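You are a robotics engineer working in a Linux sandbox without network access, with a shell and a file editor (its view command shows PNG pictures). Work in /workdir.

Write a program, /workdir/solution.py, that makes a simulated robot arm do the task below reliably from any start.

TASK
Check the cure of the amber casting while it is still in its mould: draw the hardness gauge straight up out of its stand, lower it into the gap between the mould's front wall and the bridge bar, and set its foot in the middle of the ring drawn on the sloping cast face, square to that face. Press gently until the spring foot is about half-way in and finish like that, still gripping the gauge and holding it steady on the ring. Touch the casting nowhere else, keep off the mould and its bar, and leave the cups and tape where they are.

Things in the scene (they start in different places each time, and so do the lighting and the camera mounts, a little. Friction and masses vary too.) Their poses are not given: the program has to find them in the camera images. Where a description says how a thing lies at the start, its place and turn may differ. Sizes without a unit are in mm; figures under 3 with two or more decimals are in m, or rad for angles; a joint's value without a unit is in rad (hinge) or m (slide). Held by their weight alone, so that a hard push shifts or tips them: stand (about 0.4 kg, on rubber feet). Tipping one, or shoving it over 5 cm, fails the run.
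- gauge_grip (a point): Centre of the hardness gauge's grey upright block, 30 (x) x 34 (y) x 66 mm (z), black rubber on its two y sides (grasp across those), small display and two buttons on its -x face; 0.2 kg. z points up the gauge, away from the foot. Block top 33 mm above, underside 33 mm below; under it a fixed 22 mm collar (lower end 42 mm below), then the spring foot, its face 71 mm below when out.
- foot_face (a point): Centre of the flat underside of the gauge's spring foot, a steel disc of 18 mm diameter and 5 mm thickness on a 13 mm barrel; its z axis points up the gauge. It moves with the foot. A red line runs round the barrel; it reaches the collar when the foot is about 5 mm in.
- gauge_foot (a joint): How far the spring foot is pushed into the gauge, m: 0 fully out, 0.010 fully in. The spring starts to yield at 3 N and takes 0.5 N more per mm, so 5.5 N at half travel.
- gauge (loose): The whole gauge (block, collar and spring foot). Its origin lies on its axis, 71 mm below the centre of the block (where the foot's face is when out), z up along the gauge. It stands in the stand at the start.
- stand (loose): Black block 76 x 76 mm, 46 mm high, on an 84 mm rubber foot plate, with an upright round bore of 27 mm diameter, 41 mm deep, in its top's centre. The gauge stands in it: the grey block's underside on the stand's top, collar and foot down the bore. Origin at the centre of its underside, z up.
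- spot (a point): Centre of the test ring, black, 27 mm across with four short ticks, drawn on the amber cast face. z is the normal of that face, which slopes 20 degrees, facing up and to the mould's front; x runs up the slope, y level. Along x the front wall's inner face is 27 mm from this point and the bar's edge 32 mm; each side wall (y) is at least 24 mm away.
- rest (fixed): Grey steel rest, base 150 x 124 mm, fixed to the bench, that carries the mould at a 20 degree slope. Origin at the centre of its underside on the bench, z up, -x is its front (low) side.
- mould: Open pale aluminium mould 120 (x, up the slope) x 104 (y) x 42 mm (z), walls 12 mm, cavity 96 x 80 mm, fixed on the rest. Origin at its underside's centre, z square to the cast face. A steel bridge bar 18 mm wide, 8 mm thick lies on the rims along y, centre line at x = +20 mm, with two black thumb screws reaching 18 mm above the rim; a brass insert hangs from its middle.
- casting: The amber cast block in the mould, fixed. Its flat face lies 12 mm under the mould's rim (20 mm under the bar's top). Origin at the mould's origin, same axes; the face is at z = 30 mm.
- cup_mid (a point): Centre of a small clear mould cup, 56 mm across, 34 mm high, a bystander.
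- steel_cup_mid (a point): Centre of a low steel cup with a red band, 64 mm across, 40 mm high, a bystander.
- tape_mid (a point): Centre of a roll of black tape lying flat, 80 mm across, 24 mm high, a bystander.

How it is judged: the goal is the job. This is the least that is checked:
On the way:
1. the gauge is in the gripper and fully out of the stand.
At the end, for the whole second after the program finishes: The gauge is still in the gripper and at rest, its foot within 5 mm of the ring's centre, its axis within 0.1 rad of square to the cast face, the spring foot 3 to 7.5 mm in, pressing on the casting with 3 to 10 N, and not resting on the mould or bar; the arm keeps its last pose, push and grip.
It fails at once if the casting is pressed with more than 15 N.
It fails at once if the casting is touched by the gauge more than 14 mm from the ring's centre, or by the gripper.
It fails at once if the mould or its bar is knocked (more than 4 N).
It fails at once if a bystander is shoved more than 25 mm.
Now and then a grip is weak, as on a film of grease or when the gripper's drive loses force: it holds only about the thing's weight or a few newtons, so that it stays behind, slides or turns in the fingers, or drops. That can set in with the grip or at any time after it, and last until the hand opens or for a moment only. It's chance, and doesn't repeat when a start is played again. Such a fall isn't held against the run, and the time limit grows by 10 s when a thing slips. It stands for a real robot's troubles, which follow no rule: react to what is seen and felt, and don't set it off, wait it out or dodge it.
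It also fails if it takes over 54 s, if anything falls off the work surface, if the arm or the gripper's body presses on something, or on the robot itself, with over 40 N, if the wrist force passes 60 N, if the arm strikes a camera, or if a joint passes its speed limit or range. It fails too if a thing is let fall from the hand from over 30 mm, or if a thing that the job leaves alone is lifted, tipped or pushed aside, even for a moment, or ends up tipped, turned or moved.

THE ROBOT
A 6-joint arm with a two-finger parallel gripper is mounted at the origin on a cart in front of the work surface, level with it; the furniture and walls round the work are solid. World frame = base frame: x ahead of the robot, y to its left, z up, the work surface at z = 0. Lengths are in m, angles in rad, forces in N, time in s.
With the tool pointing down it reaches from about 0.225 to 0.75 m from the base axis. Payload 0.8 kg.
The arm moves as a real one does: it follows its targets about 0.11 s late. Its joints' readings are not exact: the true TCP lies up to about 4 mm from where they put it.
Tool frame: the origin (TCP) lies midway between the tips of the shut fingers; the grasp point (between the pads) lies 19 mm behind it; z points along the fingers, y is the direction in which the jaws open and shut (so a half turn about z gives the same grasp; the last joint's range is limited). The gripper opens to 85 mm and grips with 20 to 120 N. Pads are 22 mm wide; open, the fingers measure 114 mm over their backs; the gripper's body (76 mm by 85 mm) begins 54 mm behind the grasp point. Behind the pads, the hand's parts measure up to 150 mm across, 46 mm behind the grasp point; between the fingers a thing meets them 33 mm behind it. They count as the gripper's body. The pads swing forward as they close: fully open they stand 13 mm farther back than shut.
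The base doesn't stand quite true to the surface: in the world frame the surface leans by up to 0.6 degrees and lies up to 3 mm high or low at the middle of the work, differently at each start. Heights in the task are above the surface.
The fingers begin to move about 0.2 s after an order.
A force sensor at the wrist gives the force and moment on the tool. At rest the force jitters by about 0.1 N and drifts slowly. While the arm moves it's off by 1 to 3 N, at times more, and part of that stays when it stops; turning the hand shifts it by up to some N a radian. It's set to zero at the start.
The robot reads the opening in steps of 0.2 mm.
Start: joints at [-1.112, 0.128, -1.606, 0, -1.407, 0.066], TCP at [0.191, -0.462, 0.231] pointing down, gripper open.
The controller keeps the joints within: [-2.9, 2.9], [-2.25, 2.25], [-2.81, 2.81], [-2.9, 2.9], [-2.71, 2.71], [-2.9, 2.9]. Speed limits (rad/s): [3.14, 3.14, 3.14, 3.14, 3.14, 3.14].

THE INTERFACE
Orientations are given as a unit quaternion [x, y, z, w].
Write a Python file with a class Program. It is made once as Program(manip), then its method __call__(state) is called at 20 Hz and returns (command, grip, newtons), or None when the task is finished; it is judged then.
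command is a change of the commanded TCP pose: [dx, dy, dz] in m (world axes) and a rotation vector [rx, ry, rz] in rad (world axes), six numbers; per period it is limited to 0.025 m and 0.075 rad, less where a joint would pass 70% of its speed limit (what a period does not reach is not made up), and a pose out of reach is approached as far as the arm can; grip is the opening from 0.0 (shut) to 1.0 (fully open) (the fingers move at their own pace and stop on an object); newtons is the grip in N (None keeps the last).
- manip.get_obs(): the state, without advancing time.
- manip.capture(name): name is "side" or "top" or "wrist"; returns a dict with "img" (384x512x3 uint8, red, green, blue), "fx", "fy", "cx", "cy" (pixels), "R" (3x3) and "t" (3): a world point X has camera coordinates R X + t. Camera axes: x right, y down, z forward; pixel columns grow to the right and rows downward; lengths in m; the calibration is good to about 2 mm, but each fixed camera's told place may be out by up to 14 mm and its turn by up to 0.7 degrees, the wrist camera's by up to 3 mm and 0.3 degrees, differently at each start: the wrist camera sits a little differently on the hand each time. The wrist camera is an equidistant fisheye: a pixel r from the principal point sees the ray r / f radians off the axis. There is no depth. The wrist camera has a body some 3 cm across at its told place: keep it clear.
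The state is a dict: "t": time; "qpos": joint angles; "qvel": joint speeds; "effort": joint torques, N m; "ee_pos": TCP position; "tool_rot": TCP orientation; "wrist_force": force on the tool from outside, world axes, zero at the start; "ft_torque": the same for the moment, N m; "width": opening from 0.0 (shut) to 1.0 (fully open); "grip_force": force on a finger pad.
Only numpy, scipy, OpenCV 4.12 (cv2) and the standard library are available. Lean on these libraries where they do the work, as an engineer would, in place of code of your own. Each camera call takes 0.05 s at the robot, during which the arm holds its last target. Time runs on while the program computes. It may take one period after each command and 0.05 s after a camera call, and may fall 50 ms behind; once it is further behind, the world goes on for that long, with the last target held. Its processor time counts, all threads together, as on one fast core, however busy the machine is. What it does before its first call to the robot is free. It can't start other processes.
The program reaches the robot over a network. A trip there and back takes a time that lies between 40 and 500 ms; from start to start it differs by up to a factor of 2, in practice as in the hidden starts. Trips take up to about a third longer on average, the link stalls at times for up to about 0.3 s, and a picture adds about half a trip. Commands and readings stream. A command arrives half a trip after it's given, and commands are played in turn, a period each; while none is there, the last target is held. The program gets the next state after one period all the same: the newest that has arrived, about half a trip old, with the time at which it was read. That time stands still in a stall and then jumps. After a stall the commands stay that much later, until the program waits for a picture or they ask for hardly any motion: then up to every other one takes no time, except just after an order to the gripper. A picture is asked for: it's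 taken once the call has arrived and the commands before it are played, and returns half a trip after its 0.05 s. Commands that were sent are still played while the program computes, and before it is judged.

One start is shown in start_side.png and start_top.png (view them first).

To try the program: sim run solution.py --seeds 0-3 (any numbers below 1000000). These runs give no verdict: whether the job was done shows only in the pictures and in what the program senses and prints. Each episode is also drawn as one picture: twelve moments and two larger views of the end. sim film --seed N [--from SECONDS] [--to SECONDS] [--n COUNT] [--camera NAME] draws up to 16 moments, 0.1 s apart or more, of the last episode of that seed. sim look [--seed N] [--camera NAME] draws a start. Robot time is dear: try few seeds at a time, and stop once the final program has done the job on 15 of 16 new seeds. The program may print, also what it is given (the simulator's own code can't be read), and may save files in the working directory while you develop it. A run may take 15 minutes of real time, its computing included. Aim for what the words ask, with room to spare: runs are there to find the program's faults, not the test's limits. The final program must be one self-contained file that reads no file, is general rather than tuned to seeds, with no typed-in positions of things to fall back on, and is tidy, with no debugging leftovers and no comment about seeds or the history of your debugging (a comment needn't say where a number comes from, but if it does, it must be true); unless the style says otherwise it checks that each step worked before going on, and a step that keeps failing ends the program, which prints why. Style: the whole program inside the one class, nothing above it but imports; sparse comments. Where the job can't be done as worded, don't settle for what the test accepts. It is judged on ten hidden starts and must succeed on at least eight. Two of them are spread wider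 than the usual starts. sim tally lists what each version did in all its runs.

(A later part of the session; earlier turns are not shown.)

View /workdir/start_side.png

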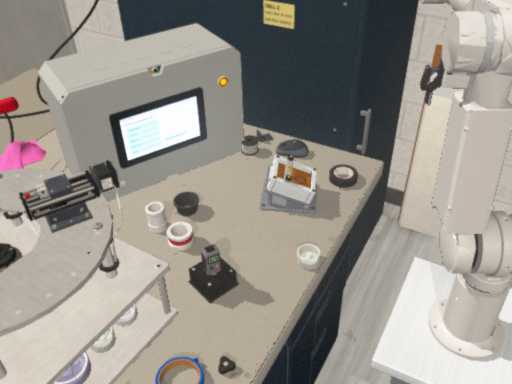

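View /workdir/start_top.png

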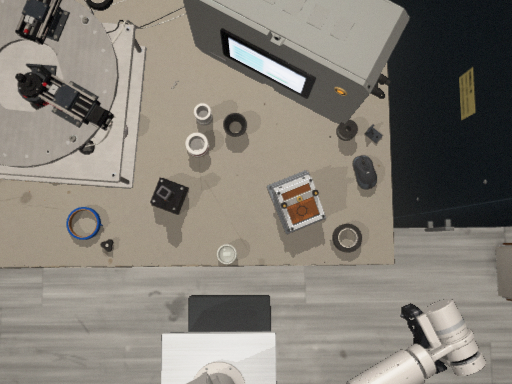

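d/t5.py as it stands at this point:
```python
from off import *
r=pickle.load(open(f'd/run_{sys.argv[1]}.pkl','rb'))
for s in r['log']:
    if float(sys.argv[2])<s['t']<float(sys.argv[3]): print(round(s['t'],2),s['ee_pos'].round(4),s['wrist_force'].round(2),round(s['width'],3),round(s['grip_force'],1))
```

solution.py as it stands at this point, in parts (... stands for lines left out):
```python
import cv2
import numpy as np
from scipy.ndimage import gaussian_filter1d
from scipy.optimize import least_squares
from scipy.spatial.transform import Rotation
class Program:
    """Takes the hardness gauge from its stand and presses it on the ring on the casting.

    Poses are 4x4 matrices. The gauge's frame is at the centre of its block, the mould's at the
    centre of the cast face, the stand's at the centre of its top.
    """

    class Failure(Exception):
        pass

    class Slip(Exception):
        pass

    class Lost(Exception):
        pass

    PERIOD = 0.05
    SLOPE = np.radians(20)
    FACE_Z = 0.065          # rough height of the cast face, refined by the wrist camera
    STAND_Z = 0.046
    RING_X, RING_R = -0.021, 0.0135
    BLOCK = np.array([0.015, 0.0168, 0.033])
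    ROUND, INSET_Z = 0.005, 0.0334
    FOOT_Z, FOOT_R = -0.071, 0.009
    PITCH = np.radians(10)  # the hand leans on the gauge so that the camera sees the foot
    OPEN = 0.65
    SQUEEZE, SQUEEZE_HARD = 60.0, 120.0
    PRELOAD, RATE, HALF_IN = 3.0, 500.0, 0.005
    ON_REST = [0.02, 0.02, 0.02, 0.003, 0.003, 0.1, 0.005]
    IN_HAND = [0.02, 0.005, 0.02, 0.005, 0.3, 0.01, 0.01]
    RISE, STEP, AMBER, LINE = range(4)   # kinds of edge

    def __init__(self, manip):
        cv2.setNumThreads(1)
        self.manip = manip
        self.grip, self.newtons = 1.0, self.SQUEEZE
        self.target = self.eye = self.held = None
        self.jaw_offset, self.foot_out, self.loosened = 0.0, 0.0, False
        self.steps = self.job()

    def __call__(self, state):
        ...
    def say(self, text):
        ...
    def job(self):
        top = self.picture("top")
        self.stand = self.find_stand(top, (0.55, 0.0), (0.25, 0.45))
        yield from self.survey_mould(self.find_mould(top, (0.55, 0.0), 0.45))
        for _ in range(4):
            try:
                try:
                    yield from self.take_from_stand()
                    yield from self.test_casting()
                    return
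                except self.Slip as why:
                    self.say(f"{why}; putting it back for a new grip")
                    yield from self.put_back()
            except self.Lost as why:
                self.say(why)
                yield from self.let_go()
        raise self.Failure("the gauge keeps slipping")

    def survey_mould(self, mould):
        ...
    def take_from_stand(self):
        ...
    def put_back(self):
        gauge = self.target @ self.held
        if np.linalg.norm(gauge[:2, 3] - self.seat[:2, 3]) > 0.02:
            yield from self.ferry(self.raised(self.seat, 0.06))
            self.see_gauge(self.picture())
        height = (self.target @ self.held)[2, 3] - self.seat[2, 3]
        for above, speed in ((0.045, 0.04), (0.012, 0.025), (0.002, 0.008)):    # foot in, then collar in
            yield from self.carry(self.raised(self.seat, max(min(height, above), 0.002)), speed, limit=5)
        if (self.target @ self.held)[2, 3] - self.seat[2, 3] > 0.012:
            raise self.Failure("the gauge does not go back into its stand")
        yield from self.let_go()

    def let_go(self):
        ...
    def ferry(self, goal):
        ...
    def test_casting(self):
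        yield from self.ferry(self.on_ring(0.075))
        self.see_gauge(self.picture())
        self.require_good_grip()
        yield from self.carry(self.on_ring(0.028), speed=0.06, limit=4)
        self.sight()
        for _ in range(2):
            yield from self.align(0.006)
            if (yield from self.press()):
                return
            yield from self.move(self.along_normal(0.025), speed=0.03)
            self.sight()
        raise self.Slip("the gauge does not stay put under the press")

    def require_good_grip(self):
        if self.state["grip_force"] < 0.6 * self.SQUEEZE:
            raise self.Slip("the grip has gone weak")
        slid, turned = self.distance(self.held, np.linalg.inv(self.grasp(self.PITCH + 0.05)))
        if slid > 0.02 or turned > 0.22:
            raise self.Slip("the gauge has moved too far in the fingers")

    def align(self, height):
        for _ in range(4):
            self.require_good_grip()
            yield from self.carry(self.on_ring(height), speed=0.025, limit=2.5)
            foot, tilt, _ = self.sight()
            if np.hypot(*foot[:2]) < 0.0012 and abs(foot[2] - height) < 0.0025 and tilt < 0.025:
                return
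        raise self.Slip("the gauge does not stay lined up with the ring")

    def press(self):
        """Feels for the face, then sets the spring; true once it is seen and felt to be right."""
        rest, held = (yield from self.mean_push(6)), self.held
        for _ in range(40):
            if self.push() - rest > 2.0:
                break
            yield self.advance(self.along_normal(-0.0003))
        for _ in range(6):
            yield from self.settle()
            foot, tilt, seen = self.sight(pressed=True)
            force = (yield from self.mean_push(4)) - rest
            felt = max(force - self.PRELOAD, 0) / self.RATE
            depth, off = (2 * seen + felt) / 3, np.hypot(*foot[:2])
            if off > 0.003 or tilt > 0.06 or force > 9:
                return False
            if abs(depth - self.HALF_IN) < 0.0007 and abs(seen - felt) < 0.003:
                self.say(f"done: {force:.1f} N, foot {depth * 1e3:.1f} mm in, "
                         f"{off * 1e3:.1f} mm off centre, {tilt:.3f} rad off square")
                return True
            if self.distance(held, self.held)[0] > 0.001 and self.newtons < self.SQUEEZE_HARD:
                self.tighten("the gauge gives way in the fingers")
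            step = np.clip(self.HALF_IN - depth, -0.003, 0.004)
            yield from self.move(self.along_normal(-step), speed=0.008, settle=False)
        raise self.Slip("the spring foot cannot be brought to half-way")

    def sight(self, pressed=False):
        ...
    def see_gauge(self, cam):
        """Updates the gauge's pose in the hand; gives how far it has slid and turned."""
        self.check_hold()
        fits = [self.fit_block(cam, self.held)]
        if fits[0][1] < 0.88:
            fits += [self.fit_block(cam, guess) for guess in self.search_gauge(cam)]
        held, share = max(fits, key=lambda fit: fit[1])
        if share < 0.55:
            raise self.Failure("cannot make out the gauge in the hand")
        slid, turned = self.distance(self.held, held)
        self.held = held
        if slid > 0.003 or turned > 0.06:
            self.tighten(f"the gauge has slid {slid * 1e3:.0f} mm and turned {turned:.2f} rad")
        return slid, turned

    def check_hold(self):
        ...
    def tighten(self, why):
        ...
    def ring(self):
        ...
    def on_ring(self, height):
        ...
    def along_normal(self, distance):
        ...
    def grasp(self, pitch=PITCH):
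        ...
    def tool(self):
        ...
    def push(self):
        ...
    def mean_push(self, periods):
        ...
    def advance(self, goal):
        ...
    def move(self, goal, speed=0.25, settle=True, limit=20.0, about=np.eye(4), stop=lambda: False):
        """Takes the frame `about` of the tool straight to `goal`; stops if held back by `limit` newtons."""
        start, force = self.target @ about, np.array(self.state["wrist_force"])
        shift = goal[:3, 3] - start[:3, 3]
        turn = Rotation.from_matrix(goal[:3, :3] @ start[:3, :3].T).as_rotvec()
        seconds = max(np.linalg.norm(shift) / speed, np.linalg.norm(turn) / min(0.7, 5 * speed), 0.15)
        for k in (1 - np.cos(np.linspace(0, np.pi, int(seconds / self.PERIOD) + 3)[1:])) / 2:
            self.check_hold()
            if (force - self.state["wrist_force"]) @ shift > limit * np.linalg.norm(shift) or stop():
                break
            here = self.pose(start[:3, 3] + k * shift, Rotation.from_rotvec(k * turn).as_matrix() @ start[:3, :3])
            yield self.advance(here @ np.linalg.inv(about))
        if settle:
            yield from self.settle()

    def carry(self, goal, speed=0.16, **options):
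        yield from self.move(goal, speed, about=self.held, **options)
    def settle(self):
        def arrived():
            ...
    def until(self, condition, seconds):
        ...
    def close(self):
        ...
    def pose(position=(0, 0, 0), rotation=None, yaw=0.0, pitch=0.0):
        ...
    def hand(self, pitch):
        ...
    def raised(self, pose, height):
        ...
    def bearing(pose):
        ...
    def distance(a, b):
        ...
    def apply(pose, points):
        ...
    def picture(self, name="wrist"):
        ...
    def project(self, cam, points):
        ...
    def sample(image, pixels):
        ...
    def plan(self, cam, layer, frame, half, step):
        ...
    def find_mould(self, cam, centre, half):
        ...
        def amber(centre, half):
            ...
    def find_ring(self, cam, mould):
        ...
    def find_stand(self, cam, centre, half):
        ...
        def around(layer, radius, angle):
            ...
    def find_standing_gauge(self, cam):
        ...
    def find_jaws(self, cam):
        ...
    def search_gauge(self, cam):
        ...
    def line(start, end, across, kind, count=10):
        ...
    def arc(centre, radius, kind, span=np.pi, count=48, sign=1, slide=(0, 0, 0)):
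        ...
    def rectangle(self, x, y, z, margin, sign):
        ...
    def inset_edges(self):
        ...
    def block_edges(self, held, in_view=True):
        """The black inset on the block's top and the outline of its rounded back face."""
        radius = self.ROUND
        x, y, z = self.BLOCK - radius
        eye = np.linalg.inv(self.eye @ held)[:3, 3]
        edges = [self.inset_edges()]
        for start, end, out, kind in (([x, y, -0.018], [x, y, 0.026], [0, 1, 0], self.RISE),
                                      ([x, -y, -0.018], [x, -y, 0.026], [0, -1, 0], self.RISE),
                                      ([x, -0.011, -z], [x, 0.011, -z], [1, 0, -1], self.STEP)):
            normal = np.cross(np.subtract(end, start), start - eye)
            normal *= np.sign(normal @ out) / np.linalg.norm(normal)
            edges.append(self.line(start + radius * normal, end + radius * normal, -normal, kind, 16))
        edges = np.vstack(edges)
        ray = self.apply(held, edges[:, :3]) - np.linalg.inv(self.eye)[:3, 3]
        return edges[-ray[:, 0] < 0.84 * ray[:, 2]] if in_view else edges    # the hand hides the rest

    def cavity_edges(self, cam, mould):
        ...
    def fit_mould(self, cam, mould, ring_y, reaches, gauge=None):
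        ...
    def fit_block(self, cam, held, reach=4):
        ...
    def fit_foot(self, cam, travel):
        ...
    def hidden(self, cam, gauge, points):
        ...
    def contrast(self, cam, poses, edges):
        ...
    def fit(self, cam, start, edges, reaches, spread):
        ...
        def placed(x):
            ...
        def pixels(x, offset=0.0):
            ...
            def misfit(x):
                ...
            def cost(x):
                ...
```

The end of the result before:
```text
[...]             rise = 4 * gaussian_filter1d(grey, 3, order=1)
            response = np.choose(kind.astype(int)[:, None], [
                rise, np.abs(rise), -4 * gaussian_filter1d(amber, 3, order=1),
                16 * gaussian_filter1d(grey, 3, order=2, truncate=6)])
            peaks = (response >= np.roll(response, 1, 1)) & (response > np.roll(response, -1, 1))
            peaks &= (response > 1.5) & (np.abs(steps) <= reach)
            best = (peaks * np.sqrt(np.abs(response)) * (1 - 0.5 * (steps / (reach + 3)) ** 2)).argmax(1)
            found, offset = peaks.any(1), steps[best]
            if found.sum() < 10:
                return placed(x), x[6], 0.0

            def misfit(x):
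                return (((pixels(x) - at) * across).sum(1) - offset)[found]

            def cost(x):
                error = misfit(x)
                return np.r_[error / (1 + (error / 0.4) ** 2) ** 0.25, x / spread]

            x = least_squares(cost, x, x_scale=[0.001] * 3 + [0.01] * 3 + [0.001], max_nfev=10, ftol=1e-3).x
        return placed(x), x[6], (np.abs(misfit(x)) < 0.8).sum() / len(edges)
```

```bash
cd /workdir; python3 - <<'E'
s=open('solution.py').read()
def rep(a,b):
    global s
    assert a in s,a
    s=s.replace(a,b)
rep("""            yield from self.carry(self.raised(self.seat, max(min(height, above), 0.002)), speed, limit=5)
        if (self.target @ self.held)[2, 3] - self.seat[2, 3] > 0.012:""","""            goal = self.raised(self.seat, max(min(height, above), 0.002))
            if not (yield from self.carry(goal, speed, limit=5)):
                break
        if (self.target @ self.held)[2, 3] - self.seat[2, 3] > 0.012:""")
rep("""to `goal`; stops if held back by `limit` newtons.\"\"\"""","""to `goal`; false if held back by `limit` newtons.\"\"\"""")
rep("""            yield from self.settle()

    def carry(self, goal, speed=0.16, **options):
        yield from self.move(goal, speed, about=self.held, **options)""","""            yield from self.settle()
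        return k == 1

    def carry(self, goal, speed=0.16, **options):
        return (yield from self.move(goal, speed, about=self.held, **options))""")
rep("fits[0][1] < 0.88","fits[0][1] < 0.9")
rep("""        self.stand = self.find_stand(top, (0.55, 0.0), (0.25, 0.45))
        yield from self.survey_mould(self.find_mould(top, (0.55, 0.0), 0.45))""","""        self.stand = self.find_stand(top, *self.WORK_AREA)
        yield from self.survey_mould(self.find_mould(top, *self.WORK_AREA))""")
a=s.index("    PERIOD = 0.05");b=s.index("    def __init__")
s=s[:a]+'''    PERIOD = 0.05
    WORK_AREA = (0.52, 0.0), (0.28, 0.45)       # centre and half-size of the area searched
    SLOPE = np.radians(20)
    FACE_Z, STAND_Z = 0.065, 0.046              # first guesses at heights, refined by the wrist camera
    RING_X, RING_R = -0.021, 0.0135
    BLOCK = np.array([0.015, 0.0168, 0.033])    # half-sizes
    ROUND, INSET_Z = 0.005, 0.0334
    FOOT_Z, FOOT_R = -0.071, 0.009
    PRELOAD, RATE, HALF_IN = 3.0, 500.0, 0.005
    PITCH = np.radians(10)                      # the hand is tilted so that its camera sees the foot
    OPEN, SQUEEZE, SQUEEZE_HARD = 0.65, 60.0, 120.0
    ON_REST = [0.02, 0.02, 0.02, 0.003, 0.003, 0.1, 0.005]    # spreads for fit()
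    IN_HAND = [0.02, 0.005, 0.02, 0.005, 0.3, 0.01, 0.01]
    RISE, STEP, AMBER, LINE = range(4)          # kinds of edge

'''+s[b:]
rep("""    class Failure(Exception):
        pass

    class Slip(Exception):
        pass

    class Lost(Exception):
        pass
""",'''    class Failure(Exception):
        """Ends the program."""

    class Slip(Exception):
        """The gauge is in the hand but needs a new grip."""

    class Lost(Exception):
        """The gauge is not in the hand."""
''')
rep("""        radius = self.ROUND
        x, y, z = self.BLOCK - radius""","        x, y, z = self.BLOCK - self.ROUND")
rep("start + radius * normal, end + radius * normal","start + self.ROUND * normal, end + self.ROUND * normal")
open('solution.py','w').write(s)
E
cat >> d/wrap.txt <<'E'
    def sight(self, pressed=False):
        r = super().sight(pressed)
        self.say(f"  sight {(r[0]*1e3).round(1)} tilt {r[1]:.3f} travel {r[2]*1e3:.1f} held {(self.held[:3,3]*1e3).round(1)} push {self.push():.1f} grip {self.state['grip_force']:.1f}")
        return r
E
cat solution.py d/wrap.txt - > devA.py <<'E'
    n = 0
    def press(self):
        self.n += 1
        if self.n == 1: raise self.Slip("INJECTED")
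        return (yield from super().press())
    c = 0
    def close(self):
        yield from super().close()
        self.c += 1
        if self.c == 2: self.grip = 0.42; self.say("INJECT loose at lift")
E
cat solution.py d/wrap.txt - > devB.py <<'E'
    n = 0
    def press(self):
        self.n += 1
        if self.n == 1:
            self.grip = 0.385
            while self.state['grip_force'] > 2.5 and self.grip < 0.42:
                self.grip += 0.002 if self.state['grip_force'] > 12 else 0.0005
                for _ in range(6): yield np.zeros(6)
                self.say(f"INJECT {self.grip:.4f} {self.state['grip_force']:.1f} {self.state['width']:.4f}")
        return (yield from super().press())
E
sim run devA.py --seeds 14; sim run devB.py --seeds 12
```

```text
seed 14: ran (45.06 s, 0.4 s of it while the program computed)
  peaks (forces smoothed over 0.04 s; joint_speed as a share of its limit): {'wrist_N': 3.67, 'joint_speed': 0.5}
  printed:
     12.7 s    sight [ 0.2 -0.1 27.3] tilt 0.002 travel 0.0 held [ 1.4  0.6 -7.1] push -2.3 grip 60.7
     14.1 s    sight [ 0.3 -0.3  6.8] tilt 0.002 travel 0.0 held [ 1.5  0.6 -7.3] push -2.3 grip 60.7
     14.1 s  INJECTED; putting it back for a new grip
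     26.5 s  INJECT loose at lift
     26.8 s  the pads have lost force; gripping harder
     27.1 s  the gauge has slid 9 mm and turned 0.00 rad; gripping harder
     27.1 s  the gauge slipped on the way out of the stand; putting it back for a new grip
     39.1 s    sight [ 0.2 -0.4 28.8] tilt 0.001 travel 0.0 held [ 1.4  0.6 -7.4] push -2.4 grip 60.8
     40.4 s    sight [ 0.4 -0.2  6.7] tilt 0.002 travel 0.0 held [ 1.6  0.6 -7.6] push -2.3 grip 60.8
     42.2 s    sight [ 0.6 -0.4  0. ] tilt 0.001 travel 0.5 held [ 1.5  0.6 -7.5] push 1.3 grip 61.0
     43.4 s    sight [ 0.5 -0.4  0. ] tilt 0.002 travel 5.1 held [ 1.5  0.6 -7.6] push 3.3 grip 61.2
     43.7 s  done: 5.8 N, foot 5.3 mm in, 0.7 mm off centre, 0.002 rad off square
    /workdir/d/run_21431962.pkl
seed 14 drawn, picture: /workdir/pics/film_27_14.png
1 run
seed 12: ran (25.87 s, 0.51 s of it while the program computed)
  peaks (forces smoothed over 0.04 s; joint_speed as a share of its limit): {'wrist_N': 3.09, 'joint_speed': 0.31}
  printed:
     12.8 s    sight [ 0.4  0.  28.5] tilt 0.002 travel 0.0 held [ 1.3 -0.3 -7.4] push -2.0 grip 60.7
     14.1 s    sight [ 0.3 -0.1  6.4] tilt 0.001 travel 0.0 held [ 1.3 -0.3 -7.4] push -1.9 grip 60.7
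     14.6 s  INJECT 0.3870 60.7 0.3902
     14.9 s  INJECT 0.3890 55.8 0.3920
     15.2 s  INJECT 0.3910 43.8 0.3920
     15.5 s  INJECT 0.3930 31.7 0.3939
     15.8 s  INJECT 0.3950 19.6 0.3957
     16.1 s  INJECT 0.3970 7.5 0.3975
     16.4 s  INJECT 0.3975 4.1 0.3975
     16.7 s  INJECT 0.3980 0.9 0.3975
     19.1 s  the pads have lost force; gripping harder
     19.1 s  the gauge has slid 11 mm and turned 0.03 rad; gripping harder
     19.1 s    sight [-7.7 -0.2  0. ] tilt 0.031 travel 2.3 held [ -9.   -0.3 -10.1] push 2.1 grip 0.9
     20.7 s  the gauge has slid 8 mm and turned 0.12 rad; gripping harder
     20.7 s    sight [-24.4  -0.3  20.6] tilt 0.086 travel 0.0 held [-17.3  -0.3  -4.7] push -0.0 grip 0.0
     20.7 s  the grip has gone weak; putting it back for a new grip
     24.3 s  giving up: cannot make out the gauge in the hand
    /workdir/d/run_21435645.pkl
seed 12 drawn, picture: /workdir/pics/film_28_12.png
1 run
```

```bash
cd /workdir; sim film --seed 12 --from 16.5 --to 24.5 --n 16 --camera wrist; python3 d/t5.py 21435645 16.3 21
```

```text
picture: /workdir/pics/part_0_12.png
16.33 [ 0.4471 -0.1483  0.1284] [-0.54 -0.03 -1.96] 0.397 6.7
16.38 [ 0.4471 -0.1483  0.1284] [-0.34 -0.16 -1.94] 0.397 4.1
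16.43 [ 0.4471 -0.1483  0.1284] [-0.6  -0.04 -1.93] 0.397 3.7
16.48 [ 0.4471 -0.1483  0.1284] [-0.4   0.03 -2.  ] 0.397 3.7
16.52 [ 0.4471 -0.1483  0.1284] [-0.34 -0.09 -2.08] 0.397 3.7
16.58 [ 0.4471 -0.1483  0.1284] [-0.23 -0.11 -2.05] 0.397 3.7
16.63 [ 0.4471 -0.1483  0.1284] [-0.39 -0.09 -1.93] 0.397 3.7
16.68 [ 0.4471 -0.1483  0.1284] [-0.15 -0.16 -1.07] 0.397 0.9
16.73 [ 0.4472 -0.1484  0.1285] [-0.26 -0.2  -0.54] 0.397 0.5
16.78 [ 0.4472 -0.1484  0.1285] [-0.55  0.24  0.19] 0.397 0.5
16.83 [ 0.4472 -0.1484  0.1285] [-0.75 -0.    0.26] 0.397 0.5
16.88 [ 0.4472 -0.1484  0.1285] [-1.27 -0.12 -0.13] 0.397 0.6
16.93 [ 0.4472 -0.1484  0.1285] [-0.87 -0.16 -0.08] 0.397 0.6
16.98 [ 0.4472 -0.1484  0.1285] [-0.79  0.04  0.01] 0.397 0.5
17.04 [ 0.4472 -0.1484  0.1285] [-1.07  0.02  0.02] 0.397 0.6
17.07 [ 0.4472 -0.1484  0.1285] [-0.93  0.07  0.04] 0.397 0.6
17.13 [ 0.4472 -0.1484  0.1285] [-0.96  0.16 -0.03] 0.397 0.6
17.18 [ 0.4472 -0.1484  0.1284] [-1.44  0.56  0.61] 0.397 0.7
17.23 [ 0.4473 -0.1484  0.1283] [-1.14  0.16  0.86] 0.397 0.7
17.28 [ 0.4475 -0.1485  0.1281] [-1.47 -0.24  0.97] 0.397 0.8
17.33 [ 0.4476 -0.1485  0.1278] [-1.64  0.12  0.64] 0.397 0.7
17.38 [ 0.4477 -0.1485  0.1275] [-1.52  0.35  1.21] 0.397 0.8
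17.43 [ 0.4478 -0.1486  0.1272] [-1.68 -0.18  1.35] 0.397 0.8
17.48 [ 0.4479 -0.1486  0.1269] [-1.65  0.02  0.84] 0.397 0.7
17.53 [ 0.4481 -0.1487  0.1266] [-1.14  0.24  1.41] 0.397 0.7
17.58 [ 0.4482 -0.1487  0.1263] [-0.72 -0.07  1.34] 0.397 0.7
17.63 [ 0.4483 -0.1488  0.126 ] [-0.94  0.05  1.27] 0.397 0.7
17.68 [ 0.4485 -0.1488  0.1258] [-0.86 -0.35  1.64] 0.397 0.7
17.73 [ 0.4486 -0.1488  0.1255] [-1.17 -0.3   0.97] 0.397 0.7
17.78 [ 0.4486 -0.1489  0.1251] [-1.33  0.09  1.5 ] 0.397 0.7
17.83 [ 0.4487 -0.1489  0.1248] [-1.54 -0.14  1.21] 0.397 0.7
17.88 [ 0.4487 -0.1489  0.1245] [-1.41 -0.14  1.24] 0.397 0.7
17.93 [ 0.4487 -0.1489  0.1242] [-1.35  0.1   1.64] 0.397 0.8
17.98 [ 0.4488 -0.1489  0.1238] [-1.15  0.13  1.87] 0.397 0.8
18.03 [ 0.4489 -0.149   0.1235] [-1.27 -0.02  1.61] 0.397 0.8
18.08 [ 0.449  -0.149   0.1232] [-1.38  0.21  1.5 ] 0.397 0.8
18.14 [ 0.4491 -0.149   0.1229] [-1.03 -0.14  1.37] 0.397 0.8
18.18 [ 0.4491 -0.149   0.1226] [-1.13 -0.01  1.34] 0.397 0.8
18.23 [ 0.4492 -0.1491  0.1223] [-1.07  0.21  1.54] 0.397 0.8
18.28 [ 0.4493 -0.1491  0.1221] [-1.18  0.47  1.44] 0.397 0.8
18.33 [ 0.4494 -0.1491  0.1218] [-0.91  0.13  1.42] 0.397 0.8
18.38 [ 0.4495 -0.1492  0.1215] [-0.97 -0.03  1.61] 0.397 0.8
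18.43 [ 0.4496 -0.1492  0.1212] [-1.04 -0.09  1.74] 0.397 0.8
18.49 [ 0.4497 -0.1492  0.1209] [-1.33  0.02  1.67] 0.397 0.8
18.53 [ 0.4498 -0.1492  0.1206] [-1.45 -0.02  1.48] 0.397 0.8
18.57 [ 0.4499 -0.1493  0.1204] [-1.23 -0.43  1.65] 0.397 0.8
18.64 [ 0.45   -0.1493  0.12  ] [-0.96 -0.45  1.47] 0.397 0.8
18.68 [ 0.4501 -0.1493  0.1198] [-0.73 -0.47  1.68] 0.397 0.8
18.73 [ 0.4502 -0.1494  0.1195] [-0.9  -0.13  1.85] 0.397 0.8
18.79 [ 0.4503 -0.1494  0.1192] [-0.6  -0.14  1.58] 0.397 0.8
18.82 [ 0.4504 -0.1494  0.119 ] [-0.78  0.26  1.88] 0.397 0.8
18.89 [ 0.4505 -0.1495  0.1186] [-0.98 -0.17  1.71] 0.397 0.8
18.93 [ 0.4506 -0.1495  0.1184] [-0.7  -0.34  2.23] 0.397 0.8
18.98 [ 0.4507 -0.1495  0.1181] [-0.81 -0.1   1.85] 0.397 0.9
19.03 [ 0.4508 -0.1496  0.1178] [-1.15 -0.34  1.89] 0.397 0.9
19.08 [ 0.4509 -0.1496  0.1176] [-1.22 -0.03  1.75] 0.397 0.9
19.14 [ 0.4509 -0.1496  0.1174] [-1.17  0.02  1.87] 0.397 0.9
19.43 [ 0.4509 -0.1496  0.1174] [-1.24  0.11  1.75] 0.397 0.9
19.48 [ 0.4509 -0.1496  0.1174] [-1.01 -0.03  1.86] 0.397 0.9
19.53 [ 0.4509 -0.1496  0.1174] [-1.24  0.15  1.87] 0.397 0.9
19.58 [ 0.4509 -0.1496  0.1174] [-1.04  0.15  1.53] 0.397 0.9
19.63 [ 0.4509 -0.1496  0.1174] [-1.27  0.14  1.94] 0.397 0.9
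19.68 [ 0.4509 -0.1496  0.1174] [-0.82  0.18  1.96] 0.397 0.9
19.73 [ 0.4509 -0.1496  0.1174] [-1.14  0.11  1.83] 0.397 0.9
19.78 [ 0.4509 -0.1496  0.1174] [-1.    0.18  1.8 ] 0.397 0.9
19.84 [ 0.4508 -0.1496  0.1176] [-0.61  0.21  1.33] 0.397 0.8
19.89 [ 0.4504 -0.1495  0.1183] [-0.42  0.03  0.51] 0.397 0.7
19.93 [ 0.4499 -0.1493  0.1191] [-0.29 -0.07 -0.65] 0.397 0.5
19.98 [ 0.4492 -0.1491  0.1203] [-0.42  0.23 -1.  ] 0.397 0.5
20.03 [ 0.4485 -0.1489  0.122 ] [-0.58  1.07 -0.75] 0.397 0.6
20.08 [ 0.4478 -0.1487  0.1238] [-0.44  0.5  -0.38] 0.397 0.6
20.14 [ 0.4468 -0.1485  0.126 ] [-0.49  0.12 -0.26] 0.397 0.6
20.18 [ 0.4461 -0.1484  0.1277] [-0.06  0.23 -1.01] 0.397 0.7
20.23 [ 0.4453 -0.1482  0.1297] [ 0.25 -0.05 -1.  ] 0.397 0.7
20.28 [ 0.4448 -0.148   0.1319] [-0.26  0.14 -0.79] 0.397 0.6
20.33 [ 0.4444 -0.1479  0.1341] [-0.35 -0.28 -0.15] 0.397 0.3
20.38 [ 0.4441 -0.1477  0.1361] [-0.73  0.17  0.23] 0.397 0.0
20.43 [ 0.444  -0.1476  0.1378] [-0.14 -0.39  0.51] 0.397 0.0
20.48 [ 0.4437 -0.1474  0.1391] [0.11 0.06 0.05] 0.397 0.0
20.53 [ 0.4433 -0.1473  0.14  ] [ 0.01  0.41 -0.11] 0.397 0.0
20.58 [ 0.4431 -0.1471  0.1406] [-0.31  0.46  0.11] 0.397 0.0
20.63 [ 0.4429 -0.147   0.1409] [-0.29  0.18 -0.33] 0.397 0.0
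20.69 [ 0.4429 -0.147   0.1409] [-0.3   0.47 -0.16] 0.397 0.0
20.99 [ 0.4428 -0.1469  0.1409] [-0.43  0.29 -0.23] 0.397 0.0
```

View /workdir/pics/part_0_12.png

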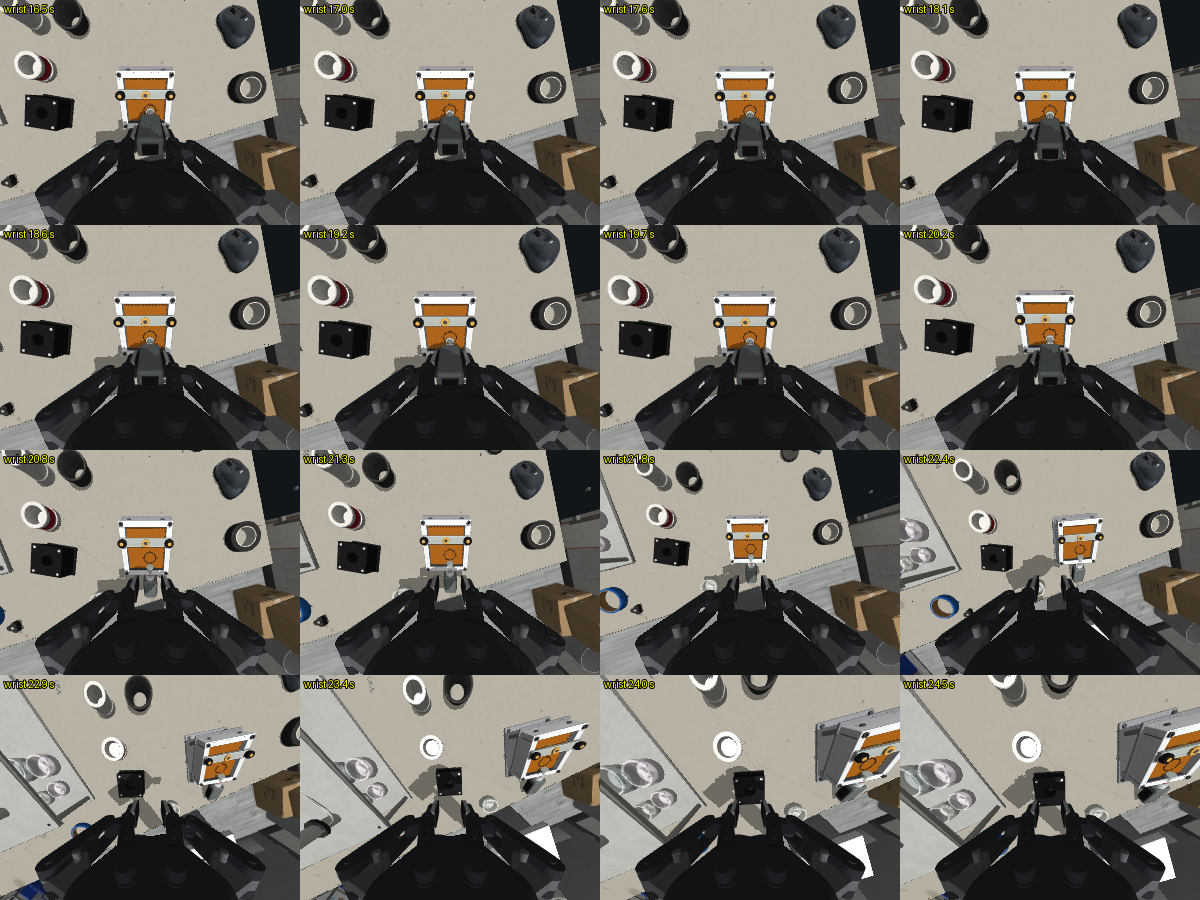

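```bash
cd /workdir; python3 - <<'E'
s=open('solution.py').read()
def rep(a,b):
    global s
    assert a in s,a
    s=s.replace(a,b)
rep("""            yield from self.align(0.006)
            if (yield from self.press()):""","""            rest = yield from self.align(0.006)
            if (yield from self.press(rest)):""")
rep("""    def align(self, height):
""",'''    def align(self, height):
        """Hovers square over the ring; gives the wrist force there, with the foot seen to be clear."""
''')
rep("""            foot, tilt, _ = self.sight()
            if np.hypot(*foot[:2]) < 0.0012 and abs(foot[2] - height) < 0.0025 and tilt < 0.025:
                return
""","""            rest = yield from self.mean_push(5)
            foot, tilt, _ = self.sight()
            if np.hypot(*foot[:2]) < 0.0012 and abs(foot[2] - height) < 0.0025 and tilt < 0.025:
                return rest
""")
rep("def press(self):","def press(self, rest):")
rep("        rest, held = (yield from self.mean_push(6)), self.held\n        for _ in range(40):\n","        held = self.held\n        for _ in range(40):\n            self.check_hold()\n")
open('solution.py','w').write(s)
E
cat solution.py d/wrap.txt - > devB.py <<'E'
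    n = 0
    def press(self, rest):
        self.n += 1
        if self.n == 1:
            self.grip = 0.396
            for _ in range(10): yield np.zeros(6)
            while self.state['grip_force'] > 2.0 and self.grip < 0.42:
                self.grip += 0.0005 if self.state['grip_force'] > 6 else 0.0001
                for _ in range(6): yield np.zeros(6)
            self.say(f"INJECT {self.grip:.4f} {self.state['grip_force']:.1f} {self.state['width']:.4f}")
        return (yield from super().press(rest))
E
sim run devB.py --seeds 12
```

```text
seed 12: ran (21.15 s, 0.23 s of it while the program computed)
  peaks (forces smoothed over 0.04 s; joint_speed as a share of its limit): {'wrist_N': 3.4, 'joint_speed': 0.31}
  printed:
     12.9 s    sight [ 0.4  0.  28.5] tilt 0.002 travel 0.0 held [ 1.3 -0.3 -7.4] push -2.0 grip 60.8
     14.5 s    sight [ 0.4 -0.1  6.4] tilt 0.001 travel 0.0 held [ 1.3 -0.3 -7.4] push -1.6 grip 60.8
     17.0 s  INJECT 0.3978 1.8 0.3975
     17.0 s  the pads have lost force; gripping harder
     18.4 s    sight [ 0.2 -0.2  0. ] tilt 0.002 travel 1.6 held [ 1.4 -0.3 -7.9] push 2.0 grip 2.1
     19.4 s    sight [ 0.2 -0.1  0. ] tilt 0.002 travel 5.1 held [ 1.4 -0.4 -7.9] push 3.9 grip 2.2
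     19.8 s  done: 5.5 N, foot 5.1 mm in, 0.3 mm off centre, 0.002 rad off square
    /workdir/d/run_21443788.pkl
seed 12 drawn, picture: /workdir/pics/film_29_12.png
1 run
```

```bash
cd /workdir; sed -i "s/self.state\['grip_force'\] > 2.0 and/self.state['grip_force'] > 1.6 and/; s/else 0.0001$/else 0.00005/" devB.py; sim run devB.py --seeds 12
```

```text
seed 12: ran (33.49 s, 0.51 s of it while the program computed)
  peaks (forces smoothed over 0.04 s; joint_speed as a share of its limit): {'wrist_N': 3.1, 'joint_speed': 0.31}
  printed:
     12.9 s    sight [ 0.3  0.2 28.4] tilt 0.002 travel 0.0 held [ 1.2 -0.3 -7.2] push -2.0 grip 60.8
     14.5 s    sight [ 0.3 -0.2  6.4] tilt 0.001 travel 0.0 held [ 1.3 -0.4 -7.4] push -1.6 grip 60.8
     18.1 s  INJECT 0.3978 1.5 0.3975
     18.1 s  the pads have lost force; gripping harder
     18.7 s  the gauge has slid 8 mm and turned 0.19 rad; gripping harder
     18.7 s    sight [-19.5  -0.2   0. ] tilt 0.188 travel 1.3 held [-4.2 -0.4 -1.4] push 1.8 grip 1.6
     20.3 s  the gauge has slid 27 mm and turned 0.15 rad; gripping harder
     20.3 s    sight [-19.4  -0.6  -0.5] tilt 0.039 travel 0.0 held [-10.4  -0.3  24.9] push -0.7 grip 0.5
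     20.3 s  the grip has gone weak; putting it back for a new grip
     24.0 s  the gauge has slid 31 mm and turned 0.05 rad; gripping harder
     32.0 s  giving up: the gauge is not to be seen standing in its stand
    /workdir/d/run_21449016.pkl
seed 12 drawn, picture: /workdir/pics/film_30_12.png
1 run
```

```bash
cd /workdir; md5sum solution.py; for s in 26 28 35 45 46 59 60 61; do sim run solution.py --seeds $s | grep -v '^1 run\|printed'; done
```

```text
f173ddb272f8f83df4ac414743075536  solution.py
seed 26: ran (20.13 s, 0.26 s of it while the program computed)
  peaks (forces smoothed over 0.04 s; joint_speed as a share of its limit): {'wrist_N': 4.06, 'joint_speed': 0.42}
     18.8 s  done: 5.3 N, foot 4.9 mm in, 0.3 mm off centre, 0.002 rad off square
seed 26 drawn, picture: /workdir/pics/film_31_26.png
seed 28: ran (25.92 s, 0.2 s of it while the program computed)
  peaks (forces smoothed over 0.04 s; joint_speed as a share of its limit): {'wrist_N': 4.33, 'joint_speed': 0.45}
      7.3 s  the pads have lost force; gripping harder
      7.5 s  the gauge slipped on the way out of the stand; putting it back for a new grip
     24.6 s  done: 5.7 N, foot 5.3 mm in, 0.1 mm off centre, 0.001 rad off square
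seed 28 drawn, picture: /workdir/pics/film_32_28.png
seed 35: ran (21.47 s, 0.25 s of it while the program computed)
  peaks (forces smoothed over 0.04 s; joint_speed as a share of its limit): {'wrist_N': 3.36, 'joint_speed': 0.44}
     20.1 s  done: 5.4 N, foot 5.0 mm in, 0.5 mm off centre, 0.001 rad off square
seed 35 drawn, picture: /workdir/pics/film_33_35.png
seed 45: ran (20.27 s, 0.27 s of it while the program computed)
  peaks (forces smoothed over 0.04 s; joint_speed as a share of its limit): {'wrist_N': 3.98, 'joint_speed': 0.39}
     18.9 s  done: 5.6 N, foot 5.2 mm in, 0.6 mm off centre, 0.002 rad off square
seed 45 drawn, picture: /workdir/pics/film_34_45.png
seed 46: ran (21.28 s, 0.3 s of it while the program computed)
  peaks (forces smoothed over 0.04 s; joint_speed as a share of its limit): {'wrist_N': 3.76, 'joint_speed': 0.33}
     19.9 s  done: 5.8 N, foot 5.0 mm in, 0.1 mm off centre, 0.002 rad off square
seed 46 drawn, picture: /workdir/pics/film_35_46.png
seed 59: ran (18.02 s, 0.18 s of it while the program computed)
  peaks (forces smoothed over 0.04 s; joint_speed as a share of its limit): {'wrist_N': 3.65, 'joint_speed': 0.43}
     16.7 s  done: 5.9 N, foot 5.0 mm in, 0.4 mm off centre, 0.003 rad off square
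seed 59 drawn, picture: /workdir/pics/film_36_59.png
seed 60: ran (21.86 s, 0.19 s of it while the program computed)
  peaks (forces smoothed over 0.04 s; joint_speed as a share of its limit): {'wrist_N': 6.49, 'joint_speed': 0.41}
     20.5 s  done: 5.8 N, foot 5.1 mm in, 0.8 mm off centre, 0.003 rad off square
seed 60 drawn, picture: /workdir/pics/film_37_60.png
seed 61: ran (20.23 s, 0.21 s of it while the program computed)
  peaks (forces smoothed over 0.04 s; joint_speed as a share of its limit): {'wrist_N': 3.86, 'joint_speed': 0.42}
     18.9 s  done: 5.3 N, foot 5.3 mm in, 0.2 mm off centre, 0.006 rad off square
seed 61 drawn, picture: /workdir/pics/film_38_61.png
```

```bash
cd /workdir; sim run solution.py --seeds 100-107 | grep -v 'printed'
```

View /workdir/pics/film_37_60.png

```text
seed 100: ran (20.12 s, 0.2 s of it while the program computed)
  peaks (forces smoothed over 0.04 s; joint_speed as a share of its limit): {'wrist_N': 3.8, 'joint_speed': 0.25}
     18.7 s  done: 5.9 N, foot 5.3 mm in, 0.5 mm off centre, 0.001 rad off square
seed 101: ran (21.37 s, 0.23 s of it while the program computed)
  peaks (forces smoothed over 0.04 s; joint_speed as a share of its limit): {'wrist_N': 3.95, 'joint_speed': 0.32}
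     20.0 s  done: 5.3 N, foot 5.0 mm in, 0.4 mm off centre, 0.001 rad off square
seed 102: ran (19.26 s, 0.19 s of it while the program computed)
  peaks (forces smoothed over 0.04 s; joint_speed as a share of its limit): {'wrist_N': 4.26, 'joint_speed': 0.36}
     17.9 s  done: 5.5 N, foot 4.9 mm in, 0.1 mm off centre, 0.002 rad off square
seed 103: ran (20.27 s, 0.2 s of it while the program computed)
  peaks (forces smoothed over 0.04 s; joint_speed as a share of its limit): {'wrist_N': 4.27, 'joint_speed': 0.49}
     18.9 s  done: 5.6 N, foot 5.2 mm in, 0.5 mm off centre, 0.005 rad off square
seed 104: ran (19.27 s, 0.28 s of it while the program computed)
  peaks (forces smoothed over 0.04 s; joint_speed as a share of its limit): {'wrist_N': 4.04, 'joint_speed': 0.28}
     17.9 s  done: 5.8 N, foot 5.5 mm in, 0.3 mm off centre, 0.000 rad off square
seed 105: ran (18.66 s, 0.33 s of it while the program computed)
  peaks (forces smoothed over 0.04 s; joint_speed as a share of its limit): {'wrist_N': 3.84, 'joint_speed': 0.32}
     17.3 s  done: 5.3 N, foot 4.8 mm in, 0.3 mm off centre, 0.001 rad off square
seed 106: ran (18.88 s, 0.24 s of it while the program computed)
  peaks (forces smoothed over 0.04 s; joint_speed as a share of its limit): {'wrist_N': 3.99, 'joint_speed': 0.39}
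     17.5 s  done: 5.8 N, foot 4.9 mm in, 0.4 mm off centre, 0.002 rad off square
seed 107: ran (18.13 s, 0.23 s of it while the program computed)
  peaks (forces smoothed over 0.04 s; joint_speed as a share of its limit): {'wrist_N': 4.6, 'joint_speed': 0.54}
     16.8 s  done: 5.9 N, foot 5.2 mm in, 0.2 mm off centre, 0.005 rad off square
seed 100 drawn, picture: /workdir/pics/film_46_100.png
seed 101 drawn, picture: /workdir/pics/film_46_101.png
seed 102 drawn, picture: /workdir/pics/film_46_102.png
seed 103 drawn, picture: /workdir/pics/film_46_103.png
seed 104 drawn, picture: /workdir/pics/film_46_104.png
seed 105 drawn, picture: /workdir/pics/film_46_105.png
seed 106 drawn, picture: /workdir/pics/film_46_106.png
seed 107 drawn, picture: /workdir/pics/film_46_107.png
8 run
```

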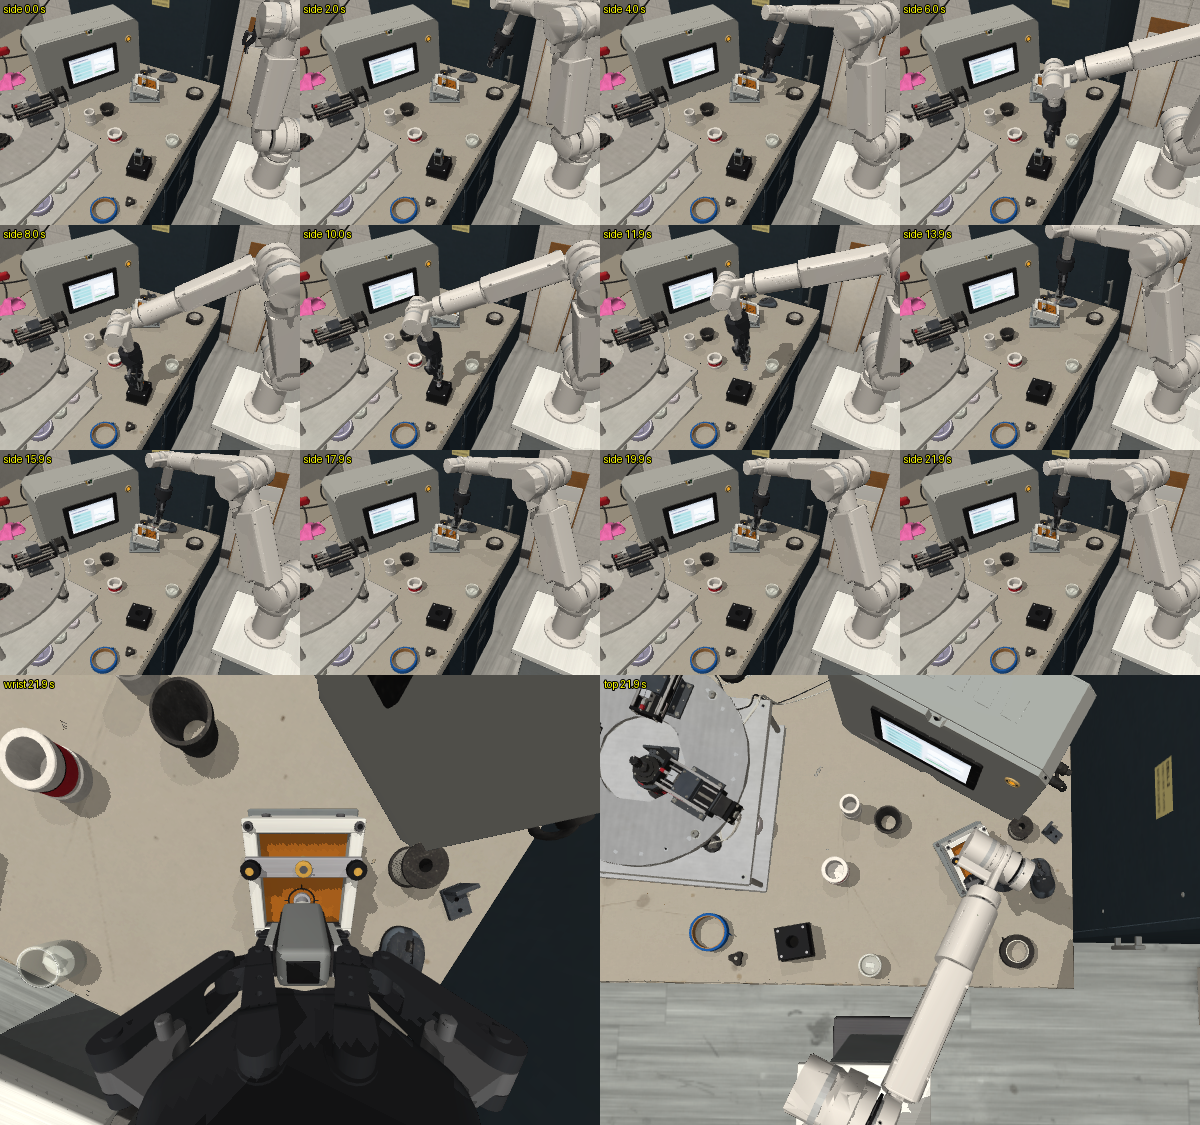

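```bash
cd /workdir; python3 -c "
import cv2,glob,numpy as np
f=[glob.glob(f'pics/film_{a}_*.png')[0] for a in range(31,39)]+sorted(glob.glob('pics/film_46_*.png'))
im=[cv2.resize(cv2.imread(p)[845:965,240:360],None,fx=3.2,fy=3.2,interpolation=cv2.INTER_CUBIC) for p in f]
cv2.imwrite('d/a.png',np.vstack([np.hstack(im[i:i+4]) for i in range(0,16,4)]))"; sim tally | tail -15; md5sum solution.py; grep -n -i "seed\|dbg\|pickle\|open(" solution.py; rm -f dev*.py probe.py
```

View /workdir/d/a.png

```text
version 1, probe.py: 1 runs, on seeds 0; peak wrist force 0 N, highest fall 0 mm, largest shift of a thing to be left alone 0 mm
version 2, probe.py: 1 runs, on seeds 0; peak wrist force 1 N, highest fall 0 mm, largest shift of a thing to be left alone 0 mm
version 3, probe.py: 1 runs, on seeds 0; peak wrist force 7 N, highest fall 0 mm, largest shift of a thing to be left alone 0 mm
version 4, dev.py: 11 runs, on seeds 0-10; peak wrist force 4 N, highest fall 0 mm, largest shift of a thing to be left alone 0 mm
version 5, dev.py: 12 runs, on seeds 3-4,11-20; peak wrist force 5 N, highest fall 0 mm, largest shift of a thing to be left alone 0 mm
version 6, devA.py: 1 runs, on seeds 14; peak wrist force 4 N, highest fall 1 mm, largest shift of a thing to be left alone 0 mm
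version 7, devB.py: 1 runs, on seeds 12; peak wrist force 3 N, highest fall 4 mm, largest shift of a thing to be left alone 0 mm
version 8, devB.py: 1 runs, on seeds 12; peak wrist force 3 N, highest fall 0 mm, largest shift of a thing to be left alone 0 mm
version 9, devB.py: 1 runs, on seeds 12; peak wrist force 3 N, highest fall 5 mm, largest shift of a thing to be left alone 0 mm
version 10, solution.py as it stands: 16 runs, on seeds 26,28,35,45-46,59-61,100-107; peak wrist force 6 N, highest fall 0 mm, largest shift of a thing to be left alone 0 mm
f173ddb272f8f83df4ac414743075536  solution.py
```

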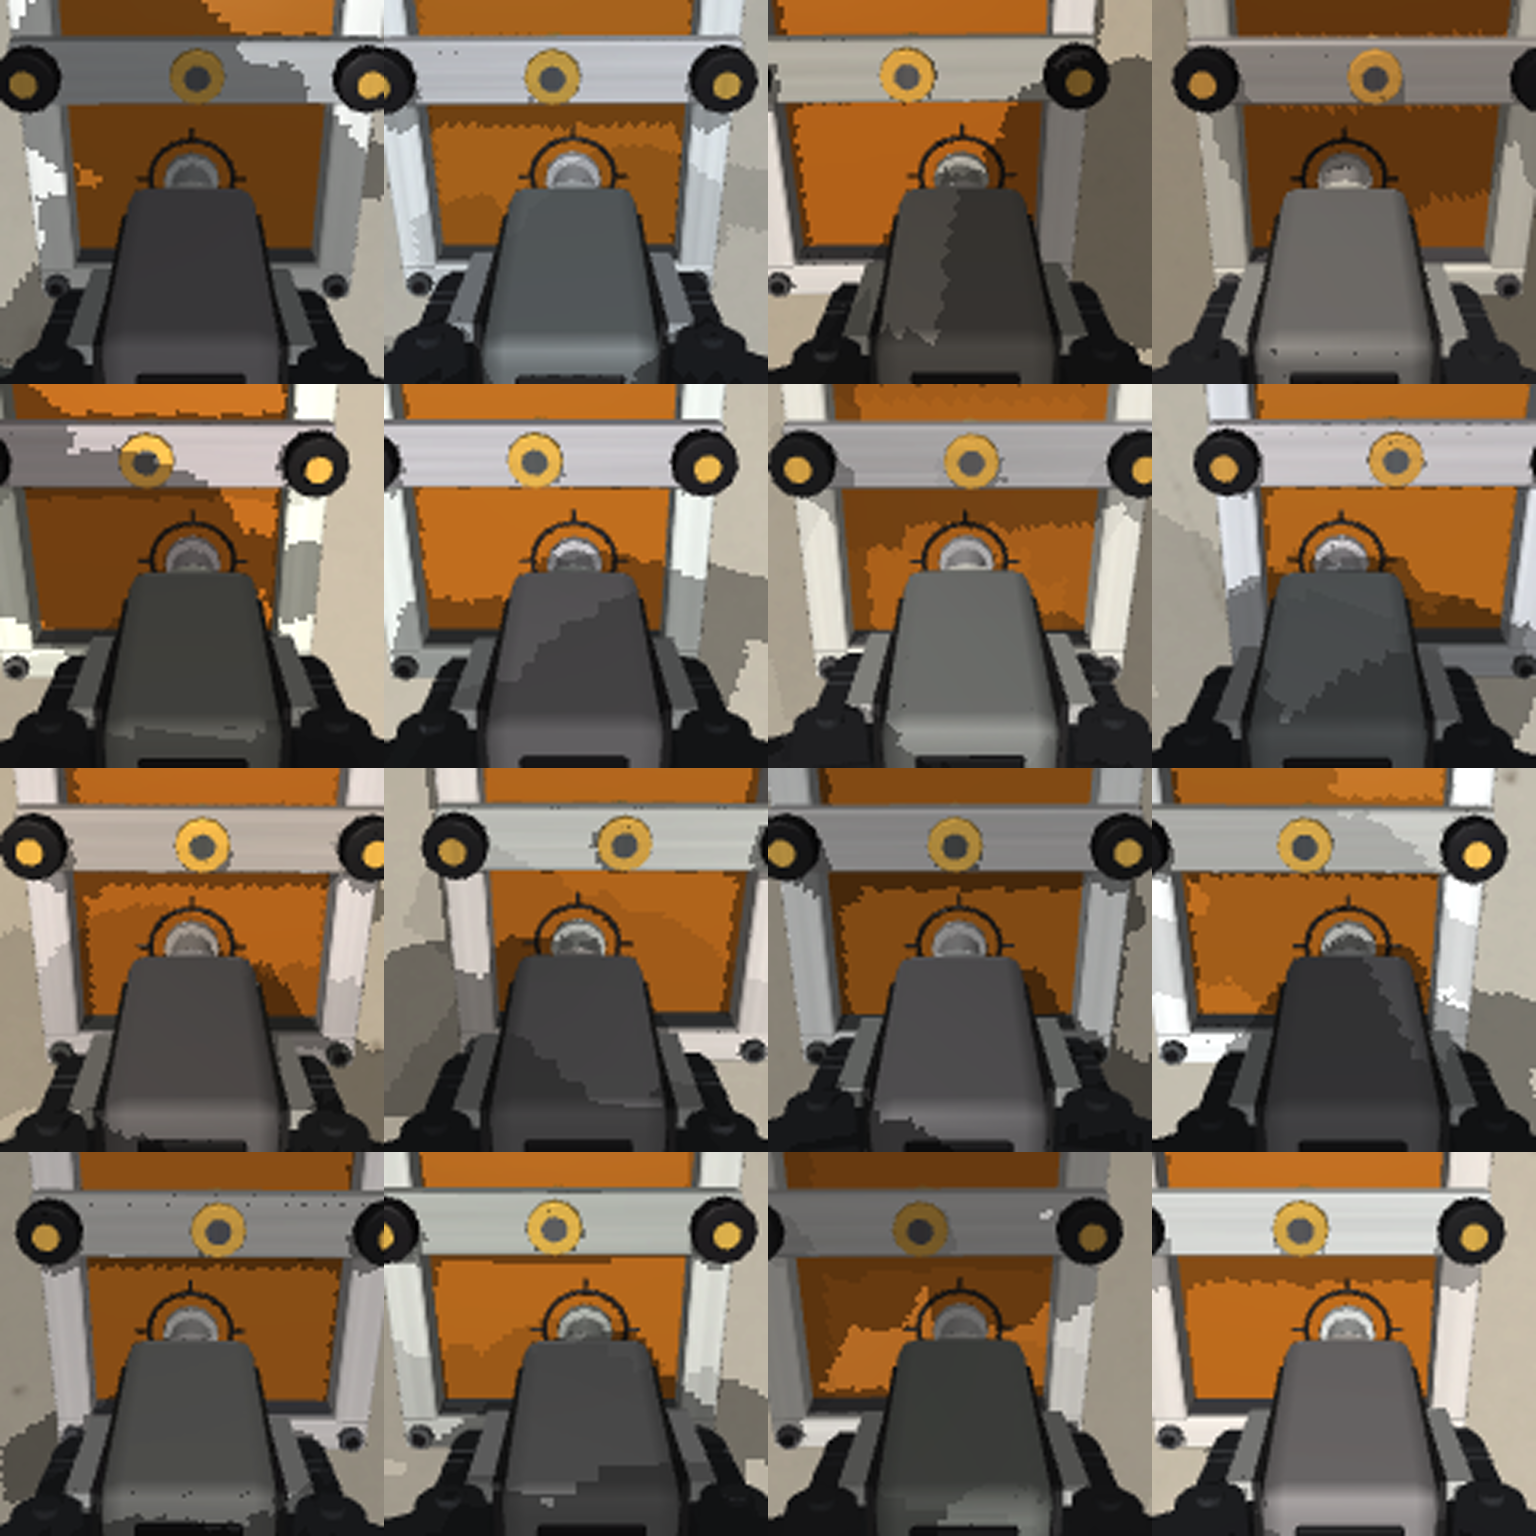

